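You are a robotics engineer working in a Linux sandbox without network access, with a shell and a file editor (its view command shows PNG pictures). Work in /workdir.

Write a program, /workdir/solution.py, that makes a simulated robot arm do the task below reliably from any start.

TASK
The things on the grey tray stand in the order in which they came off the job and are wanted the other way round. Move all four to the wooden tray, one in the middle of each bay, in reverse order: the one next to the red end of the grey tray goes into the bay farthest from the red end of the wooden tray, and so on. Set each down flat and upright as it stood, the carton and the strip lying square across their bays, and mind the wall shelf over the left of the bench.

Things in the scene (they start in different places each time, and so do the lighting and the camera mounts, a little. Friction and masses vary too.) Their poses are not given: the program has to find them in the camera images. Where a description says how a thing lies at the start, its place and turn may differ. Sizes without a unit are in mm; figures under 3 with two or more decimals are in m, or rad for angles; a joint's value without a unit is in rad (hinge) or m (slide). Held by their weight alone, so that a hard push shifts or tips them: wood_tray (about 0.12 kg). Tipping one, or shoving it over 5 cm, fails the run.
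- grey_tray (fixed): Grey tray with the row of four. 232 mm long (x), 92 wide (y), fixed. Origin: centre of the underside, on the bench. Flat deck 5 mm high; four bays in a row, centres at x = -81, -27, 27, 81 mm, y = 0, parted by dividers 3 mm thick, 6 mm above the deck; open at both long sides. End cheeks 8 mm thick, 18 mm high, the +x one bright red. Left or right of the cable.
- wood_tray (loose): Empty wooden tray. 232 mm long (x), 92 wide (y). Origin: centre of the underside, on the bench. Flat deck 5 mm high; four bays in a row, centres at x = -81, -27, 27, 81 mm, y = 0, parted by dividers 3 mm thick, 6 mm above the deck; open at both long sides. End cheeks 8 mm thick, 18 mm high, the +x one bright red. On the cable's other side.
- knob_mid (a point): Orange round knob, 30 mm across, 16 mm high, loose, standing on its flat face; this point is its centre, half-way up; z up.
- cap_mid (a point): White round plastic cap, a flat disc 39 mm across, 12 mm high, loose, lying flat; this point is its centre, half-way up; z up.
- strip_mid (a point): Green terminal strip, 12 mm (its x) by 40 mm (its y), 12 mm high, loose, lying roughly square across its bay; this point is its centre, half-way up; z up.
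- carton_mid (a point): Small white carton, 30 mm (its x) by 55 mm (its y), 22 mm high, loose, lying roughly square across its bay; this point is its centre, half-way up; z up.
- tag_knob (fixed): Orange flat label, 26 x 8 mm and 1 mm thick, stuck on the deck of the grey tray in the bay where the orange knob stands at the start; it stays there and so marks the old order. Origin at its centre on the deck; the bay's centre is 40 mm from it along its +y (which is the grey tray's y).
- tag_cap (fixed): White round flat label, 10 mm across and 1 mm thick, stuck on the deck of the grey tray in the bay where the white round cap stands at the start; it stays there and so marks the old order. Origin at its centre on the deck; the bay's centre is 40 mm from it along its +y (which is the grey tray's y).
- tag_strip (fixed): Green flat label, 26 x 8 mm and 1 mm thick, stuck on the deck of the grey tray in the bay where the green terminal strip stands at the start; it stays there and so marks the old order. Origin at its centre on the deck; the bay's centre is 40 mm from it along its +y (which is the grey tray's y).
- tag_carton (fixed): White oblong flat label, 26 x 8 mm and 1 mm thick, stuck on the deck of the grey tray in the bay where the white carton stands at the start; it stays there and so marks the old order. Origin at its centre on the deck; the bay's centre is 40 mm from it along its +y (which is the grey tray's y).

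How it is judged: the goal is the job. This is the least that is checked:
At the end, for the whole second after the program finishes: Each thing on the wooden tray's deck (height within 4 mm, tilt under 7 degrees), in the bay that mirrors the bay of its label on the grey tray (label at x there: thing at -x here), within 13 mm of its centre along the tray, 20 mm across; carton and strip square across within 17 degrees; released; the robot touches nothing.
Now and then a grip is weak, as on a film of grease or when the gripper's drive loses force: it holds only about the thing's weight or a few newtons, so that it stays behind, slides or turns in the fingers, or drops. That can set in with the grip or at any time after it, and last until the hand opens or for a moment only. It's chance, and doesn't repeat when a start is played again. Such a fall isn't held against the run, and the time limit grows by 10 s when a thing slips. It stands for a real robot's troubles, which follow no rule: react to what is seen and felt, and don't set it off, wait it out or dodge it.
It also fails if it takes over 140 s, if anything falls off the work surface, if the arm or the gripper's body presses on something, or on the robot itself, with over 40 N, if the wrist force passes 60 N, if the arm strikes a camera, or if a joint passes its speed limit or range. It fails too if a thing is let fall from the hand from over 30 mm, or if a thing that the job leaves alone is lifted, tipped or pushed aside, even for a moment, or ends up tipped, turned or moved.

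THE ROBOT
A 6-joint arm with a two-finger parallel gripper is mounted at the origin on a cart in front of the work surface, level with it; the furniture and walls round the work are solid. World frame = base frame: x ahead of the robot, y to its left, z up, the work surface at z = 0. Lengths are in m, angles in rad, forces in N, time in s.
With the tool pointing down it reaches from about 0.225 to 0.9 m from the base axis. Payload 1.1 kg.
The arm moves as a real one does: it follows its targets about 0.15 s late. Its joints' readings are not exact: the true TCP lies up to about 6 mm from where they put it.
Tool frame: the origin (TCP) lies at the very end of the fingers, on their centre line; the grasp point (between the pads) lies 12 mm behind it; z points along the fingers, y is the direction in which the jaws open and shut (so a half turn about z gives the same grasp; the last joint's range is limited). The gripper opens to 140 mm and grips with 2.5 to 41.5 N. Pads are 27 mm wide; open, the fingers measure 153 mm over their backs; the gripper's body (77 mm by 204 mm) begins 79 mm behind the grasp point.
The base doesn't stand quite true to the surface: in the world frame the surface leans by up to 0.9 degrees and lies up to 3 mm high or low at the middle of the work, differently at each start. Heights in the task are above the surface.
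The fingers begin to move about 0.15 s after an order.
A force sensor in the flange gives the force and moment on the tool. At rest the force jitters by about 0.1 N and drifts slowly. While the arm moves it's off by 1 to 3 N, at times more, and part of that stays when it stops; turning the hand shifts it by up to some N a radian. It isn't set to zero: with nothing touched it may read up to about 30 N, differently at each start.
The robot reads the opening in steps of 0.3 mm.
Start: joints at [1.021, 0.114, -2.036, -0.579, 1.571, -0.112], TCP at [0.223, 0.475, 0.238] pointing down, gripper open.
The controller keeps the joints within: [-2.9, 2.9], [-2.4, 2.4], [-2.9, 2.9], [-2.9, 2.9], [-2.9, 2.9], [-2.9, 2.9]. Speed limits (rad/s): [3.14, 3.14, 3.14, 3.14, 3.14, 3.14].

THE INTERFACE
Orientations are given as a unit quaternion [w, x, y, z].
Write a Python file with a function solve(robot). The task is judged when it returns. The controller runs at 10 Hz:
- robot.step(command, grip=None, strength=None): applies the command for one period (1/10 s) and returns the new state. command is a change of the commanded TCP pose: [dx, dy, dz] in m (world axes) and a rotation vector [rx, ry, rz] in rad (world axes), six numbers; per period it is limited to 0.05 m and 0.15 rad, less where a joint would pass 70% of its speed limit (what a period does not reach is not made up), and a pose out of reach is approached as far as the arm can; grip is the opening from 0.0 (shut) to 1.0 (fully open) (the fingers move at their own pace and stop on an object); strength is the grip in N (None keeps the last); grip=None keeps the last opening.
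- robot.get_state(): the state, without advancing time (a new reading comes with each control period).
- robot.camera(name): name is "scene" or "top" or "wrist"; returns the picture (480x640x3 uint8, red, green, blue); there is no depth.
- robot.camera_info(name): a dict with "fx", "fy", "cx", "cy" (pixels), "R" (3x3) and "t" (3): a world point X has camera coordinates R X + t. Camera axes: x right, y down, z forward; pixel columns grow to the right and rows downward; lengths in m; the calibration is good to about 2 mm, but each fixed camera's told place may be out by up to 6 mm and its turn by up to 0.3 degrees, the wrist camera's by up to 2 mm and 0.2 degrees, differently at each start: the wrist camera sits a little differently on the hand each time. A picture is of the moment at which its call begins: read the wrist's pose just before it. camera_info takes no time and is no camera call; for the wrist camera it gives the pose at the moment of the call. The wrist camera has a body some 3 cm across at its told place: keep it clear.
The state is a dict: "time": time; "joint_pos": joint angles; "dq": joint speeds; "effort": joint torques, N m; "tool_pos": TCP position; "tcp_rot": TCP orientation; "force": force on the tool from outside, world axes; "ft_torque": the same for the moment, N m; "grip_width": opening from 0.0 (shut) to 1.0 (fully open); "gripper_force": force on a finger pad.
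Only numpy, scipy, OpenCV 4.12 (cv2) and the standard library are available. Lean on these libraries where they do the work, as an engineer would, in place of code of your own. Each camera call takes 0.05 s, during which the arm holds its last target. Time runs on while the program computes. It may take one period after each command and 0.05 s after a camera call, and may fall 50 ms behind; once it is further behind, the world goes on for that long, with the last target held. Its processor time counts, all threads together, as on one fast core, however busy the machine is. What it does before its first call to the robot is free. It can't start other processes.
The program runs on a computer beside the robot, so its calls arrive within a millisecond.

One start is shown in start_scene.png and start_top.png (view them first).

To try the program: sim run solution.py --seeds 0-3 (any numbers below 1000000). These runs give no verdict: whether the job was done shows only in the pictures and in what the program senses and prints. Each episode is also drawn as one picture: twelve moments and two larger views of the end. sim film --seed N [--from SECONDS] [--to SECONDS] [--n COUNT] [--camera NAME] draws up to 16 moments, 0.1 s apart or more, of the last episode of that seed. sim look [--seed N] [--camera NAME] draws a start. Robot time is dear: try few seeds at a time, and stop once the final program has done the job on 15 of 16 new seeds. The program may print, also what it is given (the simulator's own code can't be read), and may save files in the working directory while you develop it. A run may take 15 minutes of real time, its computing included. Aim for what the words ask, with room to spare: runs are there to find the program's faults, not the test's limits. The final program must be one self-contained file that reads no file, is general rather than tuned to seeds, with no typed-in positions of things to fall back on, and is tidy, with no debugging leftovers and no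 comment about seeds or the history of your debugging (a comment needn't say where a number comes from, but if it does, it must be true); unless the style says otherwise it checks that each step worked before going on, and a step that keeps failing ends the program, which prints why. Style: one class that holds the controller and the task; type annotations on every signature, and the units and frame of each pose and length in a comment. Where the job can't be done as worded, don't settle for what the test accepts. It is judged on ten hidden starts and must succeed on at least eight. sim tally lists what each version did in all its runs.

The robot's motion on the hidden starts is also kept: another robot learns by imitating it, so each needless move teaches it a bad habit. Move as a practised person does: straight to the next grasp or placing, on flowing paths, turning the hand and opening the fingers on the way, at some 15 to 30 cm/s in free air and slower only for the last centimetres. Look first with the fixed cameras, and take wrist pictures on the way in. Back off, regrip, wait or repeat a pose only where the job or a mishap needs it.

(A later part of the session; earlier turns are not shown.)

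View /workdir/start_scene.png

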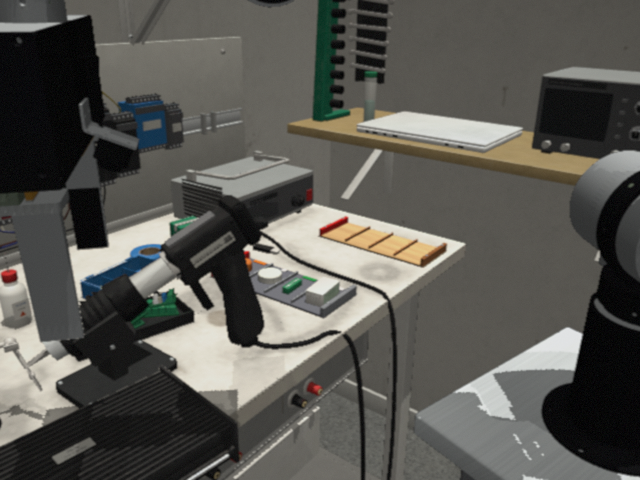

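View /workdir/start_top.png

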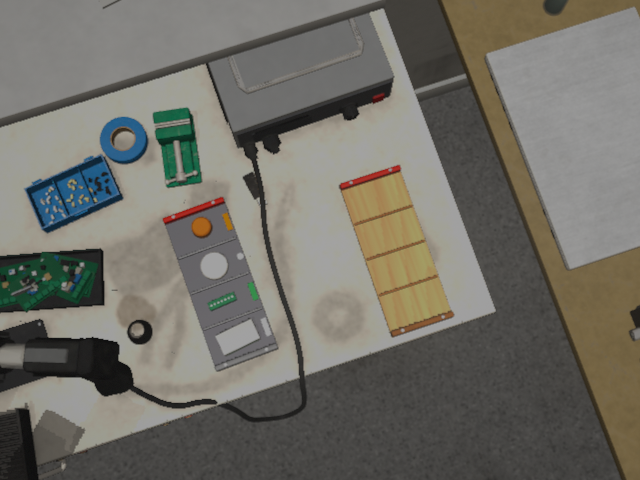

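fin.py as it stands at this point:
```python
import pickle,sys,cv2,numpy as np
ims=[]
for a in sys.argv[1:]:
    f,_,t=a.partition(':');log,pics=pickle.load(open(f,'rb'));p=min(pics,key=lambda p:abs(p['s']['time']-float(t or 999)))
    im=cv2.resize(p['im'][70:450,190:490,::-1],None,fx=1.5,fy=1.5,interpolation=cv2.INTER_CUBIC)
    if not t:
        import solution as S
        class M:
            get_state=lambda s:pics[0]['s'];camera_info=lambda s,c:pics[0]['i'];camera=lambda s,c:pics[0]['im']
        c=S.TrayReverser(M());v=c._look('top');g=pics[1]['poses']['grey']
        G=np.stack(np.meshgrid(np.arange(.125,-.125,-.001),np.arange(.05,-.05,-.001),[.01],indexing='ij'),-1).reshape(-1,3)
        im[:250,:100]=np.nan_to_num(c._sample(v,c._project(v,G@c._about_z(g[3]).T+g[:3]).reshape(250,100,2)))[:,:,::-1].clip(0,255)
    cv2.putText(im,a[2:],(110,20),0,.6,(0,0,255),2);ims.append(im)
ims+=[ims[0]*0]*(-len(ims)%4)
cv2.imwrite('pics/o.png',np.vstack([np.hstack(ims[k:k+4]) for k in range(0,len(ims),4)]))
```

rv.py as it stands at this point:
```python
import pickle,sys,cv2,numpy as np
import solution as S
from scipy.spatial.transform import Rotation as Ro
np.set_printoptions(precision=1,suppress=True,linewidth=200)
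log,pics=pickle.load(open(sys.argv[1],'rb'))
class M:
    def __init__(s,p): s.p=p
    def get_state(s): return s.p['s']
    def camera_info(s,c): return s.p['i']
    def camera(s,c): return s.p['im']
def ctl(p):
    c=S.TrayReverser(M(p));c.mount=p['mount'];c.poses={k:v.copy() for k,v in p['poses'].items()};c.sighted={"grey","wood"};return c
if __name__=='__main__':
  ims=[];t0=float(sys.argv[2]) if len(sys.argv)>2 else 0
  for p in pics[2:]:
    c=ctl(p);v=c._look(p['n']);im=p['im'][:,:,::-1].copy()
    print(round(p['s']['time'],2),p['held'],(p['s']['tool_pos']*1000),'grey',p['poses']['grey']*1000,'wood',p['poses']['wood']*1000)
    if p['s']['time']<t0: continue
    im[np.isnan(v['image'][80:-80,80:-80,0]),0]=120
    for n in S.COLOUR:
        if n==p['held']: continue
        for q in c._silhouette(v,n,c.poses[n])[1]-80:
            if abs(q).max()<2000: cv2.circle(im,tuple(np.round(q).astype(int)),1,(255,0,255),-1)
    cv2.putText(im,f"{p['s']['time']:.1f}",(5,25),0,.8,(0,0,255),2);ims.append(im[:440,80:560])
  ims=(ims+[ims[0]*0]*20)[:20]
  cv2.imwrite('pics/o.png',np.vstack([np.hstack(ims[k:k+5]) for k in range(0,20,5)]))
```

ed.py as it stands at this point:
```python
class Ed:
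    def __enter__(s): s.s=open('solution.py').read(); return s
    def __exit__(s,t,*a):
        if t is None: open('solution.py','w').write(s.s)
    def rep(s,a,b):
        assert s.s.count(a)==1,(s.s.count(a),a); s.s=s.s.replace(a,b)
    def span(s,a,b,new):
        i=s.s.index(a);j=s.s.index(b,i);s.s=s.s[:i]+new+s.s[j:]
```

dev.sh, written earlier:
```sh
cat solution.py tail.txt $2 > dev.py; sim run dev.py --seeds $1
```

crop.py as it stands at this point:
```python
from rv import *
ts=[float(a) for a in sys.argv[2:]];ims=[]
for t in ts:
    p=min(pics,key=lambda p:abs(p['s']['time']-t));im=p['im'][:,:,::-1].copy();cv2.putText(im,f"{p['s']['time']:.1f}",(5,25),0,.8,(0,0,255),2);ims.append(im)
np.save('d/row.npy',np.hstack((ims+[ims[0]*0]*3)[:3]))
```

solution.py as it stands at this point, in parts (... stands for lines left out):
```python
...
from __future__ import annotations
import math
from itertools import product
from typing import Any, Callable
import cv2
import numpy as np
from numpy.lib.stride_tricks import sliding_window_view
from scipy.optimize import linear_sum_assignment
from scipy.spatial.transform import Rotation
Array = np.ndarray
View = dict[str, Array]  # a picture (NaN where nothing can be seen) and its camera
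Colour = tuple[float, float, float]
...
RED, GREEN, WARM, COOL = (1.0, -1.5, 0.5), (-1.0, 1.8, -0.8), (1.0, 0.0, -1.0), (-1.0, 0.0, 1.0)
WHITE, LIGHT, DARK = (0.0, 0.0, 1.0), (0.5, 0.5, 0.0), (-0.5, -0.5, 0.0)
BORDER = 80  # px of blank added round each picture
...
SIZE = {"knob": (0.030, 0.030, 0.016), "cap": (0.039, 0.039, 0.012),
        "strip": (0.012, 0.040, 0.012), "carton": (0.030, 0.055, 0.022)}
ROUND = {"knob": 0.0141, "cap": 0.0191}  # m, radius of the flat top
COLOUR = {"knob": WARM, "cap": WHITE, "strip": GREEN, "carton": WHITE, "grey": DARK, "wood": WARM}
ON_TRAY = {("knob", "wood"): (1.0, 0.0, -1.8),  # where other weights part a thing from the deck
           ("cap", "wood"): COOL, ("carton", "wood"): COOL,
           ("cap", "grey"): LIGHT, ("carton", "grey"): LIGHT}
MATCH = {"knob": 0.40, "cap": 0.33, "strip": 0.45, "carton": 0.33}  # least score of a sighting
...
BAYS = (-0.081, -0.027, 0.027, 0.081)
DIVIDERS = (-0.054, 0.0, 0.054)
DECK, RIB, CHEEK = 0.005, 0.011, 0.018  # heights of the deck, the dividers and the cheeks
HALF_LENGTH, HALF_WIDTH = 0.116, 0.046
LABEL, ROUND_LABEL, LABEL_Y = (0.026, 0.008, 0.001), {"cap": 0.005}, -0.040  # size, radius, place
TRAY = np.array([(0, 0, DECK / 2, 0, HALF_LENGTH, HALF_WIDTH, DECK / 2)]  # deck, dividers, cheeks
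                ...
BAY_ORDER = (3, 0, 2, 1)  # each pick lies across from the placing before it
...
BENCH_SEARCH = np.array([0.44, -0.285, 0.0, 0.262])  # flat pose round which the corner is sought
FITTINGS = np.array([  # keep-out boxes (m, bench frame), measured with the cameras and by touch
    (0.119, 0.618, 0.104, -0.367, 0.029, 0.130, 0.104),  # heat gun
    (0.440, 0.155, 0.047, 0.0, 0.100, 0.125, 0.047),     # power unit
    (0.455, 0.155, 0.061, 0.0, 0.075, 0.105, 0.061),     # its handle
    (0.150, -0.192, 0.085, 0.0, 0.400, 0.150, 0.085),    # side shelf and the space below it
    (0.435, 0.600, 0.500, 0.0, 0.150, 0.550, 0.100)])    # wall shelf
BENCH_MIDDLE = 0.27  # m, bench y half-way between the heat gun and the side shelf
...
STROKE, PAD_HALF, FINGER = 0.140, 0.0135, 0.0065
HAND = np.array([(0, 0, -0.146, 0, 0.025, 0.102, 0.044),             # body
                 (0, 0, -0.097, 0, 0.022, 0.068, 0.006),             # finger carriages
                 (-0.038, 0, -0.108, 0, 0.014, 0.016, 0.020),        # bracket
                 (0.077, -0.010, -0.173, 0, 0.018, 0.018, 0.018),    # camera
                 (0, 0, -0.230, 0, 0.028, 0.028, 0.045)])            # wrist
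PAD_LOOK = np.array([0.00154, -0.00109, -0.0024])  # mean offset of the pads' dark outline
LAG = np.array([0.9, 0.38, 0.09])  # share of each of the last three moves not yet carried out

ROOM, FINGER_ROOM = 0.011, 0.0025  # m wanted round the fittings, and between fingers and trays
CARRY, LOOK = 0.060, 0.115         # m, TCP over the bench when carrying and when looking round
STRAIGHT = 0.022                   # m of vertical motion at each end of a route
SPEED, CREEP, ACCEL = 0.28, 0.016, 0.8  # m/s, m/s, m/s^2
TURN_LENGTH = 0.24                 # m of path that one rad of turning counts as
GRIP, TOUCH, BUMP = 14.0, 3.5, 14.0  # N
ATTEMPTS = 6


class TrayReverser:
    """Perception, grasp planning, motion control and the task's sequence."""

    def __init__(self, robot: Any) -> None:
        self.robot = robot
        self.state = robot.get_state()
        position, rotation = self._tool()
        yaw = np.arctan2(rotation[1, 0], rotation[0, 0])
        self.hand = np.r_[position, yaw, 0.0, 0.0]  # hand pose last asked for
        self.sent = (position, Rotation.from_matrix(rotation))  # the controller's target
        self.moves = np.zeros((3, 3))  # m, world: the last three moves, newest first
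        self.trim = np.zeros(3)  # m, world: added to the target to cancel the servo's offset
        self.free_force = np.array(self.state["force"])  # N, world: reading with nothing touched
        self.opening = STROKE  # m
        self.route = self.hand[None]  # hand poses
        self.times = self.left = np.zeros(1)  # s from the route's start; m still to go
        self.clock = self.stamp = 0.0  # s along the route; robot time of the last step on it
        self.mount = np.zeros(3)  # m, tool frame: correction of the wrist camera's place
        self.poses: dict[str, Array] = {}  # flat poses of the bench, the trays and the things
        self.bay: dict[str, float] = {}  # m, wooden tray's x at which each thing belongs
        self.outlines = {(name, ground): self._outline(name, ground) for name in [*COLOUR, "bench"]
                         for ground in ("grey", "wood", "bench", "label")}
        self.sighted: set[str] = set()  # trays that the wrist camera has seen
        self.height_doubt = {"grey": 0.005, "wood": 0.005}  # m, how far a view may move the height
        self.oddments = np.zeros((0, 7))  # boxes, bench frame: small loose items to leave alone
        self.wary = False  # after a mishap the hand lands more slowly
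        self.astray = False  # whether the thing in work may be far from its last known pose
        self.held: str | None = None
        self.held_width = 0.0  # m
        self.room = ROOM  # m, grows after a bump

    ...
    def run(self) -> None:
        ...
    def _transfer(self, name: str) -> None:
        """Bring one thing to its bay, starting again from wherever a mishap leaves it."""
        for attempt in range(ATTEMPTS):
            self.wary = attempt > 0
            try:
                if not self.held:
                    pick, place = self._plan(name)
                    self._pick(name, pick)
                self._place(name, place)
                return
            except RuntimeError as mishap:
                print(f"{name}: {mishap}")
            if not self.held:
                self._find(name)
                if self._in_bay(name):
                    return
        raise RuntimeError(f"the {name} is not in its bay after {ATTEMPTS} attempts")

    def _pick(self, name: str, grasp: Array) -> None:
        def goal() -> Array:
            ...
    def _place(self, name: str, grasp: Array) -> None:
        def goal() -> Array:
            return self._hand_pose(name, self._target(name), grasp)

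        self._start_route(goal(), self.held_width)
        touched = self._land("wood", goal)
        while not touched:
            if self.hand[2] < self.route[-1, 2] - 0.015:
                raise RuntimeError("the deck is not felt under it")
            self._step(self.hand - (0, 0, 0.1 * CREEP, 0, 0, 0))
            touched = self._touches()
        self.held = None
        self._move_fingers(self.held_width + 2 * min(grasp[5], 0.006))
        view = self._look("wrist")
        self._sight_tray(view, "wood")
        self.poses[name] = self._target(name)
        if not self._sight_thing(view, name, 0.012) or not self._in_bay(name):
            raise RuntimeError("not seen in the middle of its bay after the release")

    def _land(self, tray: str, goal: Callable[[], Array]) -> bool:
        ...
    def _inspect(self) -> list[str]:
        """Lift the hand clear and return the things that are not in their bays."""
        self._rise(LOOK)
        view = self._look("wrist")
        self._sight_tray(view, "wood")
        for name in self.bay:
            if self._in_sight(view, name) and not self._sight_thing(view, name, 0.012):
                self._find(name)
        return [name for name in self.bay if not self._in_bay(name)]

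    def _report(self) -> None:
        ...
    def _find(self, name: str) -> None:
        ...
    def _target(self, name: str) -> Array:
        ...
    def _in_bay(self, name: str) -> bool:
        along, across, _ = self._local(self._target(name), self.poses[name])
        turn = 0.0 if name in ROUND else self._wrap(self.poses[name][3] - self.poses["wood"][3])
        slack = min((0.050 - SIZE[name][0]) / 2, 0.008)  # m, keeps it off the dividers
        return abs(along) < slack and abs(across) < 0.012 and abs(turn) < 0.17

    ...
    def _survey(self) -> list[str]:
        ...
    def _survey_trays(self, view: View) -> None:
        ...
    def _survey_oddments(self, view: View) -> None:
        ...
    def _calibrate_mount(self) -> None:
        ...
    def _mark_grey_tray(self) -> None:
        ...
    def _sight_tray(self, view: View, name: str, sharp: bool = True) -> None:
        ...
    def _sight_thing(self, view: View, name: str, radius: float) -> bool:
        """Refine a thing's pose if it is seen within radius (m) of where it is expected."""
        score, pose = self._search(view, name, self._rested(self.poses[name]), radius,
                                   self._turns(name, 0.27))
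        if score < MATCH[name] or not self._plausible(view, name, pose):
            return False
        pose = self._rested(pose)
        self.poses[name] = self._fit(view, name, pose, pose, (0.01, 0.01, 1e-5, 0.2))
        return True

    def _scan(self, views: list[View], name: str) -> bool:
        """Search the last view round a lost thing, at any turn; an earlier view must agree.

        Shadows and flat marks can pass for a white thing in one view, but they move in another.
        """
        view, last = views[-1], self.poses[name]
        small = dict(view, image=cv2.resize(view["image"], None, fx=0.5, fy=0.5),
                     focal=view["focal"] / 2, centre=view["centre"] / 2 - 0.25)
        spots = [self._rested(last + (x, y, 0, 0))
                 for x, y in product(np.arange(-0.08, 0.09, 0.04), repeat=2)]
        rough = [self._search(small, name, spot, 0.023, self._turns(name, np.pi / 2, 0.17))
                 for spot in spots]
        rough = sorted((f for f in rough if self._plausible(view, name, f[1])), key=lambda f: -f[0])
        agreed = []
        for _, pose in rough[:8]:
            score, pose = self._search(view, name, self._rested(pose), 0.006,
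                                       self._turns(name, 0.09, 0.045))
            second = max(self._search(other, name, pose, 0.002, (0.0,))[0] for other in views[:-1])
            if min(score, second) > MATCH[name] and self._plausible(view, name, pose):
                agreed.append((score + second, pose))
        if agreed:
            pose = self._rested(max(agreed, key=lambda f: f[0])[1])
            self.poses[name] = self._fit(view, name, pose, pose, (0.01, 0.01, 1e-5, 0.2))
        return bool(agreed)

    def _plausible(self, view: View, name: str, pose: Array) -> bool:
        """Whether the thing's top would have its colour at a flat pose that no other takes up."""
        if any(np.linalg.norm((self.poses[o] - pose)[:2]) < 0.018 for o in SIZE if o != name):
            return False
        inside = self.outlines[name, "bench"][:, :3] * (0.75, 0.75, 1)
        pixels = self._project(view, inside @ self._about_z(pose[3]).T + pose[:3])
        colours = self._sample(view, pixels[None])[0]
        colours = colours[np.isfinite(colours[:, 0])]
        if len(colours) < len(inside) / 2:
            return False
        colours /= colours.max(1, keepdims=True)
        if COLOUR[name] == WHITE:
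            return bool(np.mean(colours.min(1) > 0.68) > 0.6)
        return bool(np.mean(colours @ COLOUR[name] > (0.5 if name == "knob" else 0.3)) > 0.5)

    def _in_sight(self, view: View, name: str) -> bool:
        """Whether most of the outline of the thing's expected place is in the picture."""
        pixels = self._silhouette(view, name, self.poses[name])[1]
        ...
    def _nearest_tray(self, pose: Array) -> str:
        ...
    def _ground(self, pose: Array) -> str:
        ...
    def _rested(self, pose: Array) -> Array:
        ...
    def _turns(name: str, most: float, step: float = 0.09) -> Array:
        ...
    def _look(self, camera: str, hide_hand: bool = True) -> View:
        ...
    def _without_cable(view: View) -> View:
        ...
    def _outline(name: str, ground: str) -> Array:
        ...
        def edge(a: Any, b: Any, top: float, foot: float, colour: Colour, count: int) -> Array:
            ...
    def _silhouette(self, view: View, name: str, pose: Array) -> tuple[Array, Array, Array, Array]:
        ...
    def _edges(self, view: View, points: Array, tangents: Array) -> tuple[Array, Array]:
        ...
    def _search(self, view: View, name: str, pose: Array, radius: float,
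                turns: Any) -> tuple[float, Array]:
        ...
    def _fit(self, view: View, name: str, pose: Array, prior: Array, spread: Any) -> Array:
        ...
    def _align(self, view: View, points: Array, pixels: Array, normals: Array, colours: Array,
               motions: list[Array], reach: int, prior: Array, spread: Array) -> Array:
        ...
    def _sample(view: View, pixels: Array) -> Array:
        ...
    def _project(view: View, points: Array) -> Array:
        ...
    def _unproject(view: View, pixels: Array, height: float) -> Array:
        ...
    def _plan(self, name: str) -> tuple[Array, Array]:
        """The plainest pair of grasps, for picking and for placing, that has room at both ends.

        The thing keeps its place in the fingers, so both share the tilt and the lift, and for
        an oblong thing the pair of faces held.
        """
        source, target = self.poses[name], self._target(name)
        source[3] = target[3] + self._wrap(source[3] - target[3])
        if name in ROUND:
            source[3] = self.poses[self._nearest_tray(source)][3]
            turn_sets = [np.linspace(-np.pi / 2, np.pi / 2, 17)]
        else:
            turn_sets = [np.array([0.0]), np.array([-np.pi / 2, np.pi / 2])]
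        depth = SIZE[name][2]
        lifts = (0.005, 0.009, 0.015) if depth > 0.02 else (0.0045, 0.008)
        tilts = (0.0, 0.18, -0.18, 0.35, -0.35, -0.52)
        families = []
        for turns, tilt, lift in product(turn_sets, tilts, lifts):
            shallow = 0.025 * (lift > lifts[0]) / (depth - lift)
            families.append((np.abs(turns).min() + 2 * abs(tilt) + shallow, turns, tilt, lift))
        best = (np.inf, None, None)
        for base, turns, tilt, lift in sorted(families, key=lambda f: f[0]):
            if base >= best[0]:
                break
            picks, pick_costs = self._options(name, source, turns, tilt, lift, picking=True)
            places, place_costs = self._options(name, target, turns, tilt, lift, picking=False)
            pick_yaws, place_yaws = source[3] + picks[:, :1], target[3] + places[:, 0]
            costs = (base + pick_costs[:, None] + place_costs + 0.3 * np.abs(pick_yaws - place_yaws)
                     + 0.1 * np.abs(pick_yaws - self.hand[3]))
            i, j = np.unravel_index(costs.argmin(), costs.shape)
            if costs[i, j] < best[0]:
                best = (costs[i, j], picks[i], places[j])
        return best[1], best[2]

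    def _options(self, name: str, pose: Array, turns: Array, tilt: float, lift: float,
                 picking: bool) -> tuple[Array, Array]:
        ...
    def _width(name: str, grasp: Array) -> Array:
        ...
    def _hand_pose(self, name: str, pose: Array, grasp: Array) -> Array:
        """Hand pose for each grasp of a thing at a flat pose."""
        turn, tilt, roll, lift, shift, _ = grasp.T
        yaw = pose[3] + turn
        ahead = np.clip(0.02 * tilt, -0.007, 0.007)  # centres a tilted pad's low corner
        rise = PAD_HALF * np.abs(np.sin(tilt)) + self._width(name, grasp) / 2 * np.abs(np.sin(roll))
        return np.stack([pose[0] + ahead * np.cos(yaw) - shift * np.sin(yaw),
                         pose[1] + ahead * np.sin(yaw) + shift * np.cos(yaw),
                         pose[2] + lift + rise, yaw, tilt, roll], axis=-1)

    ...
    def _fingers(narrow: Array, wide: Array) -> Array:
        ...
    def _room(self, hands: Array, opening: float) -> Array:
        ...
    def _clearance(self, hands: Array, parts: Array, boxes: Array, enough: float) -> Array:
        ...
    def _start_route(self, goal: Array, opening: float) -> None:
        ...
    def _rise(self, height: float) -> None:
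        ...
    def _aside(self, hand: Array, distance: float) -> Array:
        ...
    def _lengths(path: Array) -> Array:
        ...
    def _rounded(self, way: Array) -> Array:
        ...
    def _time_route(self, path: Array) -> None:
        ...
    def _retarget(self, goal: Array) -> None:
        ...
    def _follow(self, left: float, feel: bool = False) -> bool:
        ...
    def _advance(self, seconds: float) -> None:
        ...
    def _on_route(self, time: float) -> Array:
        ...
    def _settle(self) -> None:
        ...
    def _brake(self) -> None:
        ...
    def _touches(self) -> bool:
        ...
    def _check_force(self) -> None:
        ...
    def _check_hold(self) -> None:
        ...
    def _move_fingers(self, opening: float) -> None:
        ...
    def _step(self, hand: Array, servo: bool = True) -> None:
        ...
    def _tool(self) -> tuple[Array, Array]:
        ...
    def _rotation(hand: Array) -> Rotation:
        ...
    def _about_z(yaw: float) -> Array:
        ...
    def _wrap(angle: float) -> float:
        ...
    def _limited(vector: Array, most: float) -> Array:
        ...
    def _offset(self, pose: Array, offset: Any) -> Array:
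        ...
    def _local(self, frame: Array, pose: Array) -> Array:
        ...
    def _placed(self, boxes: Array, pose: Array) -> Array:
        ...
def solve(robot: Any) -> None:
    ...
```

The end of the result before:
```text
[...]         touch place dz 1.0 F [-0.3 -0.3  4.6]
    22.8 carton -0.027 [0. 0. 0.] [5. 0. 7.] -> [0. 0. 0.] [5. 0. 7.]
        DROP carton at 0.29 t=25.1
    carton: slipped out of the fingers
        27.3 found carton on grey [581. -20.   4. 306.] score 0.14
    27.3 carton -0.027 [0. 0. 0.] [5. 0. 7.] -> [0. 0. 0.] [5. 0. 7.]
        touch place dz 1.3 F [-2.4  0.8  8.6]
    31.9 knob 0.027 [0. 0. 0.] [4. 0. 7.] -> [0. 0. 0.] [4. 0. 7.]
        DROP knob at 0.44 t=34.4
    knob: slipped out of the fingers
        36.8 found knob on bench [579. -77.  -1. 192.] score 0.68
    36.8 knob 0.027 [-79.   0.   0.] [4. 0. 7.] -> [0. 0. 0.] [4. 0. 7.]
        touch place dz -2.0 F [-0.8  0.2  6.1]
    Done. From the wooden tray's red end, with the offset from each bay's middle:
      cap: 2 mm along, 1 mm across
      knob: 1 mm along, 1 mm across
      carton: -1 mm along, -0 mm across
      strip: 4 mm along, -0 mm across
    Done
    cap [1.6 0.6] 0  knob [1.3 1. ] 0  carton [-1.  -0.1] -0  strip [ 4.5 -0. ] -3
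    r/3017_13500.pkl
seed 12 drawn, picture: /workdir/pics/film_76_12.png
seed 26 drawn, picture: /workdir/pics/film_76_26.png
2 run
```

```bash
cd /workdir && python3 fin.py r/2871_13606.pkl r/3017_13500.pkl r/2871_13606.pkl:6.7 r/2871_13606.pkl:11.5
```

View /workdir/pics/o.png

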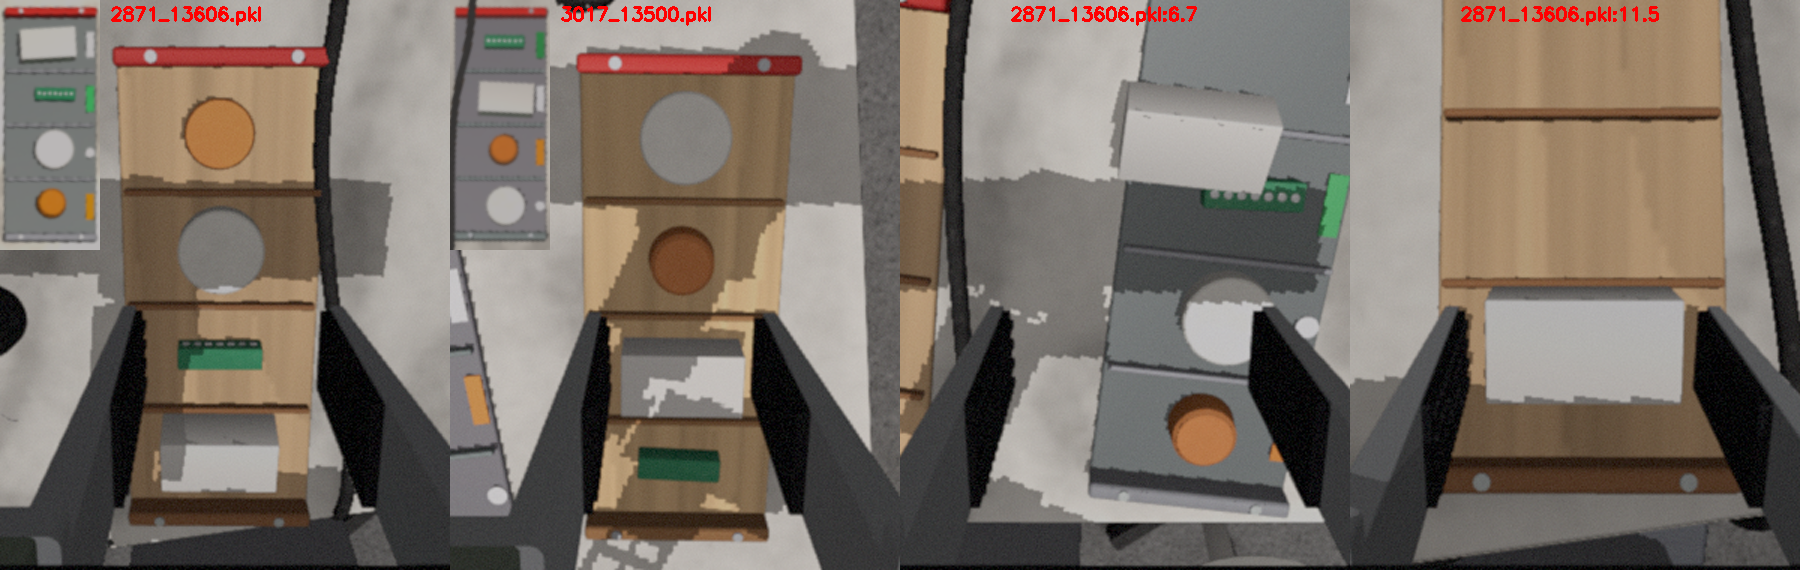

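```bash
cd /workdir && cat > t17.py <<'E'
import os;os.environ['OMP_NUM_THREADS']='1'
import sys,glob,pickle,itertools
files=sorted(glob.glob('r/*.pkl')+glob.glob('old2/*.pkl')+glob.glob('old3/*.pkl'));sys.argv=['',files[0]]
from rv import *
from multiprocessing import Pool
def work(f):
    cv2.setNumThreads(1);log,pics=pickle.load(open(f,'rb'));out=[];n='strip';ims=[]
    for p in pics[2:]:
        if p['held'] or np.abs(p['s']['dq']).max()>.15: continue
        c=ctl(p);v=c._look('wrist')
        if np.linalg.norm(c.poses[n][:2]-p['s']['tool_pos'][:2])>.11 or not c._sight_thing(v,n,.012): continue
        q=c.poses[n];g=np.array(list(itertools.product(np.linspace(-.004,.004,9),np.linspace(-.018,.018,40),[.012])))
        col=c._sample(v,c._project(v,g@c._about_z(q[3]).T+q[:3])[None])[0]
        gr=(col@S.GREEN/col.max(1)).reshape(9,40);pale=(gr<.2)
        flips=(np.diff(pale*1,axis=1)>0).sum(1)
        out.append(f"{p['s']['time']:.0f}:{c._ground(q)[0]}:{flips.max()}@{flips.argmax()}")
    return f+' '+' '.join(out)
print('\n'.join(Pool(4).map(work,files)))
E
python3 t17.py
```

```text
old2/2956_13610.pkl 22:w:7@4 23:w:7@4
old2/2956_13610a.pkl 17:g:7@3 38:g:7@3 43:w:7@2 44:w:7@4
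old2/2958_13262.pkl 12:w:6@3 23:w:7@2 24:w:7@3
old2/2963_13581.pkl 7:g:6@5 17:b:7@5 22:w:5@3 23:w:5@3 25:w:6@3 51:w:6@3 59:w:4@3
old2/3007_13502.pkl 9:w:7@3 27:w:7@4
old2/3018_13518.pkl 14:g:5@3 15:g:5@2 18:w:7@2 25:w:7@4
old2/3072_13579.pkl 27:g:7@5 30:g:7@2 42:b:7@2 47:w:7@3 48:w:7@3
old2/3113_13289.pkl 11:w:7@2 16:w:7@5 17:w:7@3 26:w:7@2 27:w:6@4 40:w:7@2
old2/3138_13551.pkl 12:w:7@2 23:w:7@3 24:w:7@3
old2/3182_13648.pkl 9:b:7@2 12:w:7@2
old2/3199_13396.pkl 18:w:7@2 19:w:7@3
old2/3332_13338.pkl 29:w:7@4 30:w:7@2
old2/3359_13349.pkl 7:w:6@3 18:w:6@2
old2/3359_13565.pkl 11:w:7@2 15:w:7@5 19:w:7@3 20:w:7@3
old3/2778_13431.pkl 5:g:6@2 6:g:7@4 19:w:7@2 25:w:7@2
old3/2952_13432.pkl 12:w:7@2 22:w:7@2 23:w:7@3
old3/2958_13262.pkl 13:w:6@3 24:w:7@2 25:w:7@3
old3/2993_13493.pkl 11:w:7@2 16:w:7@3 20:w:7@2 21:w:7@3
old3/3251_13551.pkl 7:w:7@2 24:w:7@4
r/2871_13606.pkl 7:g:7@3 18:g:7@3 30:g:0@0 34:w:0@0 38:w:1@0 39:w:0@0 46:w:0@0
r/3017_13500.pkl 6:b:0@0 12:w:0@0 16:w:0@0 17:w:0@0 26:w:0@0 44:w:0@0
```

```bash
cd /workdir && cp solution.py /tmp/s3.py && python3 - <<'E'
from ed import Ed
with Ed() as e:
    e.rep('''ATTEMPTS = 6
''','''TILTS = (0.0, 0.18, -0.18, 0.35, -0.35, -0.52)  # rad, tried for a grasp
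ROLLS = ((-0.6, 0.5), (-0.45, 0.65))  # rad: tilts at picking and placing that turn the strip over
ATTEMPTS = 8
''')
    e.rep('''        self.wary = False  # after a mishap the hand lands more slowly
''','''        self.wary = False  # whether the thing in work has had a mishap
        self.rolled = False  # whether a fall has left the strip on its side
''')
    e.rep('''        for attempt in range(ATTEMPTS):
            self.wary = attempt > 0
''','''        self.wary = False
        for _ in range(ATTEMPTS):
''')
    e.rep('''                print(f"{name}: {mishap}")
''','''                print(f"{name}: {mishap}")
                self.wary = True
''')
    e.rep('''        if not self._sight_thing(view, name, 0.012) or not self._in_bay(name):
            raise RuntimeError("not seen in the middle of its bay after the release")''','''        if not self._sight_thing(view, name, 0.012) or not self._in_bay(name):
            raise RuntimeError("not seen upright in the middle of its bay after the release")''')
    e.rep('''        self._rise(LOOK)
''','''        self.wary = False
        self._rise(LOOK)
''')
    e.rep('''        return abs(along) < slack and abs(across) < 0.012 and abs(turn) < 0.17
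''','''        return abs(along) < slack and abs(across) < 0.012 and abs(turn) < 0.17 and not self.rolled
''')
    e.rep('''            return False
        pose = self._rested(pose)
        self.poses[name] = self._fit(view, name, pose, pose, (0.01, 0.01, 1e-5, 0.2))
        return True
''','''            return False
        self._accept(view, name, pose)
        return True

    def _accept(self, view: View, name: str, pose: Array) -> None:
        """Take a sighting at a flat pose; after a mishap, see that the strip's screws face up."""
        pose = self._rested(pose)
        pose = self.poses[name] = self._fit(view, name, pose, pose, (0.01, 0.01, 1e-5, 0.2))
        if name == "strip" and self.wary:
            top = np.array(list(product(np.linspace(-0.004, 0.004, 9),
                                        np.linspace(-0.018, 0.018, 40), [SIZE[name][2]])))
            pixels = self._project(view, top @ self._about_z(pose[3]).T + pose[:3])
            colours = self._sample(view, pixels.reshape(9, 40, 2))
            pale = np.int8(colours @ GREEN < 0.2 * colours.max(2))
            self.rolled = bool((np.diff(pale) > 0).sum(1).max() < 3)
''')
    e.rep('''            pose = self._rested(max(agreed, key=lambda f: f[0])[1])
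            self.poses[name] = self._fit(view, name, pose, pose, (0.01, 0.01, 1e-5, 0.2))
''','''            self._accept(view, name, max(agreed, key=lambda f: f[0])[1])
''')
    e.rep('''        an oblong thing the pair of faces held.
''','''        an oblong thing the pair of faces held. Only a strip that lies on its side is given two
        tilts, so that it comes down on its next face.
''')
    e.span('''        tilts = (0.0, 0.18''','''            pick_yaws, place_yaws''','''        tilt_pairs = list(zip(TILTS, TILTS))
        if self.rolled and self._ground(source) == "wood":
            turn_sets, tilt_pairs, lifts = turn_sets[:1], ROLLS, (0.003,)
        families = []
        for turns, tilts, lift in product(turn_sets, tilt_pairs, lifts):
            shallow = 0.025 * (lift > lifts[0]) / (depth - lift)
            families.append((np.abs(turns).min() + 2 * abs(tilts[1]) + shallow, turns, tilts, lift))
        best = (np.inf, None, None)
        for base, turns, tilts, lift in sorted(families, key=lambda f: f[0]):
            if base >= best[0]:
                break
            picks, pick_costs = self._options(name, source, turns, tilts[0], lift, picking=True)
            places, place_costs = self._options(name, target, turns, tilts[1], lift, picking=False)
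''')
    e.rep('''        ahead = np.clip(0.02 * tilt, -0.007, 0.007)  # centres a tilted pad's low corner
''','''        most = 0.003 if self.rolled else 0.007  # m, towards centring a tilted pad's low corner
        ahead = np.clip(0.02 * tilt, -most, most)
''')
E
awk 'length>100' solution.py; sed -i 's/if c.held and c.held not in/if c.held in ONLY and c.held not in/' hook1.txt; echo 'ONLY=("carton","strip","knob")' >> hook1.txt; mv r/*.pkl old3/; sh dev.sh 12,26 hook1.txt
```

```text
seed 12: ran (39.78 s, 1.38 s of it while the program computed)
  peaks (forces smoothed over 0.04 s; joint_speed as a share of its limit): {'wrist_N': 18.13, 'joint_speed': 0.44}
  printed:
    0.0 carton -0.081 [0. 0. 0.] [5. 0. 7.] -> [0. 0. 0.] [5. 0. 7.]
        DROP carton at 0.30 t=4.7
    carton: slipped out of the fingers
        6.7 found carton on grey [572. -57.  10. 124.] score 0.18
    6.7 carton -0.081 [  0. -30.  -3.] [5. 0. 7.] -> [  0. -30.   0.] [5. 0. 7.]
        touch place dz 4.4 F [-0.2  0.6  5.9]
        touch PICK dz 3.5 F [-1.1  0.9  9.6]
    11.8 knob 0.081 [0. 0. 0.] [4. 0. 7.] -> [0. 0. 0.] [4. 0. 7.]
        DROP knob at 0.51 t=14.7
    knob: slipped out of the fingers
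        18.0 found knob on bench [501.  26.   0. 135.] score 0.46
    18.0 knob 0.081 [-68. -10.   3.] [4. 0. 7.] -> [  0. -10.   0.] [4. 0. 7.]
        touch place dz -0.5 F [-1.9  0.2  6.3]
    23.9 strip -0.027 [0. 0. 0.] [4. 0. 7.] -> [0. 0. 0.] [4. 0. 7.]
        DROP strip at 0.30 t=26.4
    strip: slipped out of the fingers
        28.5 found strip on grey [538. -54.  10. 244.] score 0.61
    28.5 strip -0.027 [  0. -10.   0.] [4. 0. 7.] -> [  0. -10.   0.] [4. 0. 7.]
        touch place dz 0.9 F [-3.4 -0.5 11.6]
    33.1 cap 0.027 [0. 0. 0.] [4. 0. 7.] -> [0. 0. 0.] [4. 0. 7.]
        touch place dz 2.4 F [-4.6 -0.9 14.4]
    Done. From the wooden tray's red end, with the offset from each bay's middle:
      knob: 3 mm along, 1 mm across
      cap: 1 mm along, 1 mm across
      strip: 3 mm along, 1 mm across
      carton: 4 mm along, 2 mm across
    Done
    knob [2.6 1.1] 0  cap [0.5 0.5] 0  strip [2.8 0.7] -0  carton [4.3 1.9] 2
    r/2871_13606.pkl
seed 26: ran (41.86 s, 0.91 s of it while the program computed)
  peaks (forces smoothed over 0.04 s; joint_speed as a share of its limit): {'wrist_N': 10.34, 'joint_speed': 0.6}
  printed:
    0.0 strip -0.081 [0. 0. 0.] [4. 0. 7.] -> [0. 0. 0.] [4. 0. 7.]
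        DROP strip at 0.43 t=4.5
    strip: slipped out of the fingers
        6.4 found strip on bench [611. -91.  -1. 759.] score 0.62
    6.4 strip -0.081 [ 0.  0. -3.] [4. 0. 7.] -> [0. 0. 0.] [4. 0. 7.]
        touch place dz 0.1 F [-1.7  1.4  8.6]
    strip: not seen upright in the middle of its bay after the release
        12.2 found strip on wood [ 520. -157.    4.  120.] score 0.58
    12.2 strip -0.081 [  0. -34.   0.] [3. 0. 7.] -> [ 0. 29.  0.] [3. 0. 7.]
        touch place dz -1.6 F [-2.9  0.2  7.9]
    17.2 cap 0.081 [0. 0. 0.] [4. 0. 7.] -> [0. 0. 0.] [4. 0. 7.]
        touch place dz 1.5 F [-2.2  0.1  6.7]
    21.6 carton -0.027 [0. 0. 0.] [5. 0. 7.] -> [0. 0. 0.] [5. 0. 7.]
        DROP carton at 0.26 t=24.0
    carton: slipped out of the fingers
        26.1 found carton on grey [581. -20.   4. 304.] score 0.14
    26.1 carton -0.027 [0. 0. 0.] [5. 0. 7.] -> [0. 0. 0.] [5. 0. 7.]
        touch place dz 1.1 F [-3.6  1.8  8.8]
    30.7 knob 0.027 [0. 0. 0.] [4. 0. 7.] -> [0. 0. 0.] [4. 0. 7.]
        DROP knob at 0.29 t=33.1
    knob: slipped out of the fingers
        35.5 found knob on grey [551. -53.   4. 227.] score 0.70
    35.5 knob 0.027 [0. 0. 0.] [4. 0. 7.] -> [0. 0. 0.] [4. 0. 7.]
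        touch place dz 1.2 F [-1.5  0.6  5.2]
    Done. From the wooden tray's red end, with the offset from each bay's middle:
      cap: 2 mm along, 0 mm across
      knob: 2 mm along, -1 mm across
      carton: -0 mm along, 0 mm across
      strip: 6 mm along, 2 mm across
    Done
    cap [2.4 0.1] 0  knob [ 1.5 -0.5] 0  carton [-0.3  0.2] -0  strip [6.4 1.9] 0
    r/3017_13500.pkl
seed 12 drawn, picture: /workdir/pics/film_78_12.png
seed 26 drawn, picture: /workdir/pics/film_78_26.png
2 run
```

```bash
cd /workdir && python3 fin.py r/2871_13606.pkl r/3017_13500.pkl r/3017_13500.pkl:11.3 r/3017_13500.pkl:17.1; sim film --seed 26 --from 12.2 --to 17.8 --n 16 --camera scene
```

View /workdir/pics/o.png

```text
picture: /workdir/pics/part_0_26.png
```

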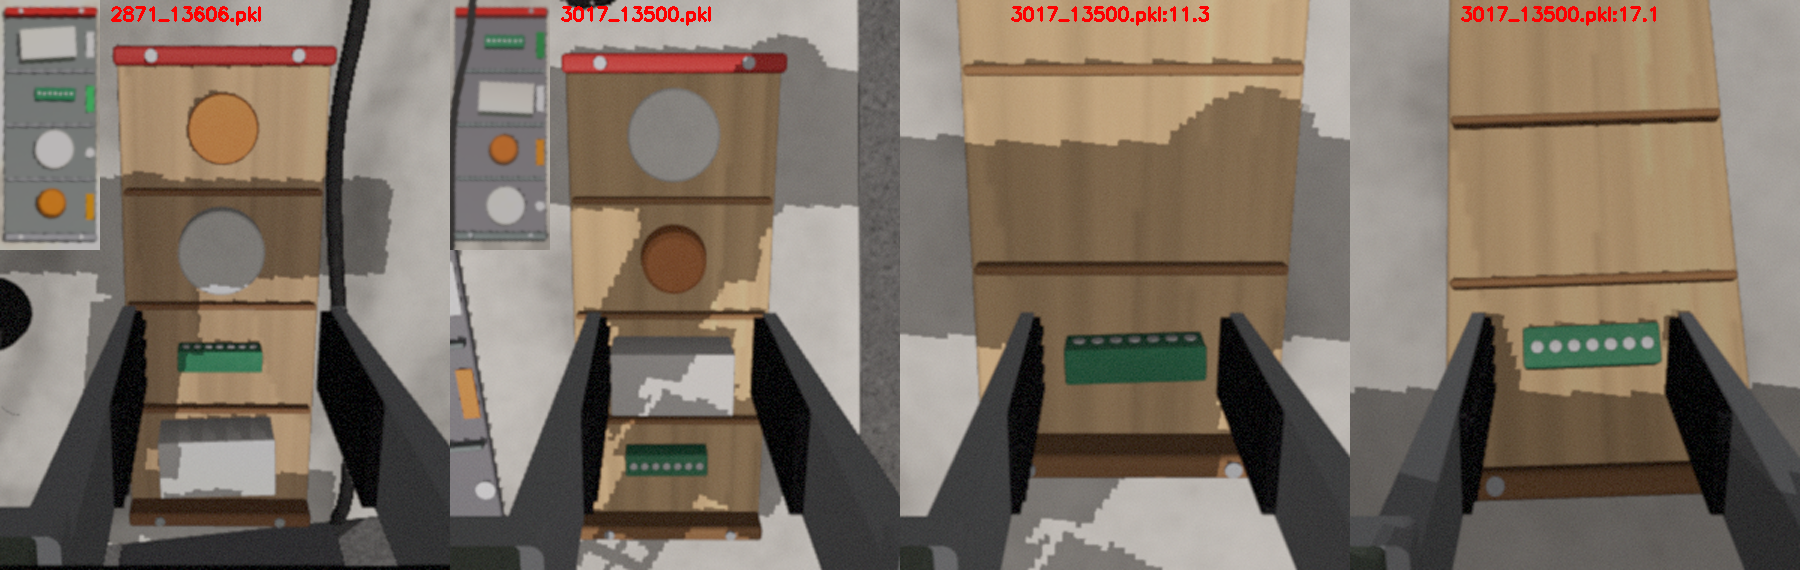

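```bash
cd /workdir && python3 - <<'E'
import sys,itertools;sys.argv=['','r/2871_13606.pkl']
from rv import *
ims=[]
for f,ts in (('r/2871_13606.pkl',(28,40)),('r/3017_13500.pkl',(6,18))):
  log,pics=pickle.load(open(f,'rb'))
  for p in pics:
    if not ts[0]<p['s']['time']<ts[1] or p['held'] or np.abs(p['s']['dq']).max()>.15: continue
    c=ctl(p);v=c._look('wrist');n='strip'
    if not c._sight_thing(v,n,.012): continue
    q=c.poses[n];g=np.array(list(itertools.product(np.linspace(-.008,.012,21),np.linspace(-.018,.018,40),[.012])))
    col=c._sample(v,c._project(v,g@c._about_z(q[3]).T+q[:3]).reshape(21,40,2));pale=np.int8(col@S.GREEN<.2*col.max(2))
    print(round(p['s']['time'],1),(np.diff(pale)>0).sum(1),c._local(c.poses['wood'],q)*1000)
    pp=(c._project(v,q[None,:3]+(0,0,.01))[0]-80).astype(int);I=np.pad(p['im'][:,:,::-1],((60,),(60,),(0,)))
    im=cv2.resize(I[pp[1]:pp[1]+120,pp[0]:pp[0]+120],None,fx=3,fy=3)
    for u in (c._silhouette(v,n,q)[1]-20-pp+.5)*3: cv2.circle(im,tuple(u.astype(int)),1,(255,0,255),-1)
    cv2.putText(im,f"{p['s']['time']:.1f}",(5,20),0,.6,(0,0,255),2);ims.append(im)
ims=(ims+[ims[0]*0]*10)[:10];cv2.imwrite('pics/o.png',np.vstack([np.hstack(ims[:5]),np.hstack(ims[5:])]))
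E
```

View /workdir/pics/o.png

```text
28.5 [0 0 0 2 0 0 0 0 0 0 0 0 0 0 0 3 0 0 0 0 0] [  39.4 -137.     7.8]
33.1 [0 0 0 0 0 0 0 0 0 0 0 0 0 0 0 7 7 7 0 0 0] [-24.6   0.8   5. ]
38.4 [0 0 0 0 0 0 0 0 0 0 0 0 0 0 6 7 7 0 0 0 0] [-24.2   0.7   5. ]
6.4 [0 0 0 0 0 0 0 0 0 0 0 0 0 0 0 0 0 0 0 0 0] [19.2 51.6  0. ]
7.8 [0 0 1 0 0 0 0 0 0 0 0 0 0 0 0 7 1 0 0 0 0] [18.3 50.4  0. ]
11.4 [0 0 0 0 0 0 0 0 0 0 0 0 0 0 0 7 7 0 0 0 0] [-79.8  -1.1   5. ]
12.2 [0 0 0 0 0 0 0 0 0 0 0 0 0 0 7 7 0 0 0 0 0] [-79.6  -1.2   5. ]
13.3 [0 0 1 0 0 0 0 0 0 0 0 0 0 0 0 0 0 4 7 7 7] [-79.4  -0.9   5. ]
17.2 [0 0 0 0 0 0 0 7 7 7 1 0 0 0 2 0 0 0 0 0 0] [-75.1   1.8   5. ]
```

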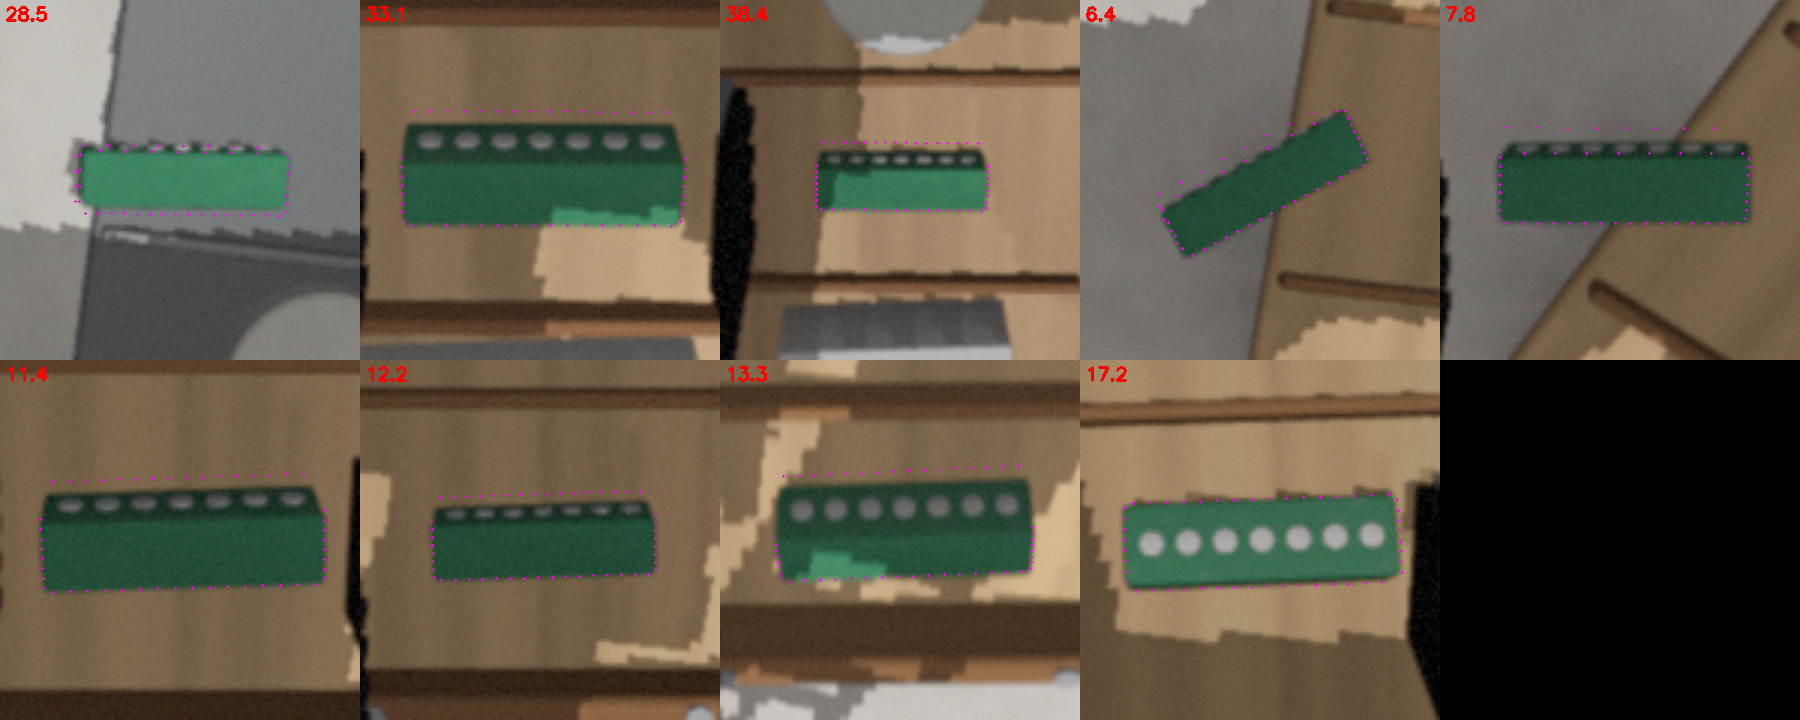

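```bash
cd /workdir && python3 - <<'E'
import sys,itertools;sys.argv=['','r/2871_13606.pkl']
from rv import *
p=min(pics,key=lambda p:abs(p['s']['time']-33.1));c=ctl(p);v=c._look('wrist');n='strip'
print(c._local(c.poses['wood'],c.poses[n])*1000,c.poses[n][3]-c.poses['wood'][3])
c.bay={n:-.027};c.wary=True;c.poses[n]=c._target(n);print(c._sight_thing(v,n,.012),c.rolled,c._local(c.poses['wood'],c.poses[n])*1000)
q=c.poses[n];g=np.array(list(itertools.product(np.linspace(-.008,.012,21),np.linspace(-.018,.018,40),[.012])))
col=c._sample(v,c._project(v,g@c._about_z(q[3]).T+q[:3]).reshape(21,40,2));pale=np.int8(col@S.GREEN<.2*col.max(2));print((np.diff(pale)>0).sum(1))
E
```

```text
[-26.8   0.8   5. ] 9.088843796883905e-06
True False [-26.8   0.8   5. ]
[0 0 0 0 3 0 0 0 0 0 0 0 0 0 0 0 0 0 7 7 0]
```

```bash
cd /workdir && sed -i 's/np.linspace(-0.004, 0.004, 9)/np.linspace(-0.002, 0.002, 5)/; s/pixels.reshape(9, 40, 2)/pixels.reshape(5, 40, 2)/' solution.py && cat > t17.py <<'E'
import os;os.environ['OMP_NUM_THREADS']='1'
import sys,glob,pickle,itertools
files=sorted(glob.glob('r/*.pkl')+glob.glob('old2/*.pkl')+glob.glob('old3/*.pkl'));sys.argv=['',files[0]]
from rv import *
from multiprocessing import Pool
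def work(f):
    cv2.setNumThreads(1);log,pics=pickle.load(open(f,'rb'));out=[];n='strip'
    for p in pics[2:]:
        if p['held'] or np.abs(p['s']['dq']).max()>.15: continue
        c=ctl(p);v=c._look('wrist');c.wary=True;q=c.poses[n].copy();r=''
        if np.linalg.norm(q[:2]-p['s']['tool_pos'][:2])>.09: continue
        for dx in (0,-.0022,.0031,-.005,.006):
            c.poses[n]=c._offset(q,(dx,dx/2,0));r+='-' if not c._sight_thing(v,n,.012) else 'R' if c.rolled else 'u'
        out.append(f"{p['s']['time']:.0f}:{r}")
    return f+' '+' '.join(out)
print('\n'.join(Pool(4).map(work,files)))
E
python3 t17.py
```

```text
old2/2956_13610.pkl 22:uuuuu 23:uuuuu
old2/2956_13610a.pkl 17:uuuuu 37:----- 38:uuuuu 43:uuuuu 44:uuuuu
old2/2958_13262.pkl 12:uuuuu 23:uuuuu 24:uuuuu
old2/2963_13581.pkl 15:----- 16:----- 17:uuuuu 22:uuuuu 23:uuuuu 25:uuuuu 51:uuuuu 58:-u-u- 59:uuuuu
old2/3007_13502.pkl 9:uuuuu 21:-----
old2/3018_13518.pkl 14:uuuuu 15:uuuuu 18:uuuuu 24:----- 25:uuuuu
old2/3072_13579.pkl 30:uuuuu 41:----- 42:uuuuu 47:uuuuu 48:uuuuu
old2/3113_13289.pkl 6:----- 11:uuuuu 17:uuuuu 26:uuuuu 27:uuuuu 31:-----
old2/3138_13551.pkl 12:uuuuu 23:uuuuu 24:uuuuu
old2/3182_13648.pkl 9:uuuuu 12:uuuuu 28:-----
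old2/3199_13396.pkl 18:uuuuu 19:uuuuu
old2/3332_13338.pkl 5:----- 5:----- 8:----- 8:----- 29:uuuuu 30:uuuuu
old2/3359_13349.pkl 7:uuuuu 18:uuuuu
old2/3359_13565.pkl 11:uuuuu 19:uuuuu 20:uuuuu
old3/2778_13431.pkl 5:uuuuu 6:uuuuu 19:uuuuu 24:----- 25:uuuuu
old3/2871_13606.pkl 7:uuuuu 18:uuuuu 30:RRRRR 34:RRRRR 38:RRRRR 39:RRRRR 45:----- 46:RRRRR
old3/2952_13432.pkl 12:uuuuu 22:uuuuu 23:uuuuu
old3/2958_13262.pkl 13:uuuuu 24:uuuuu 25:uuuuu
old3/2993_13493.pkl 11:uuuuu 20:uuuuu 21:uuuuu
old3/3017_13500.pkl 6:RRRRR 12:RRRRR 16:RRRRR 17:RRRRR 26:RRRRR 32:----- 37:-----
old3/3251_13551.pkl 7:uuuuu 17:-----
r/2871_13606.pkl 7:uuuuu 9:----- 18:uuuuu 28:RRRRR 33:RRRRR 37:----- 38:RRRRR
r/3017_13500.pkl 6:RRRRR 8:RRRRR 11:RRRRR 12:RRRRR 13:RRRRR 17:uuuuu 25:uuuuu 31:----- 36:uuuuu
```

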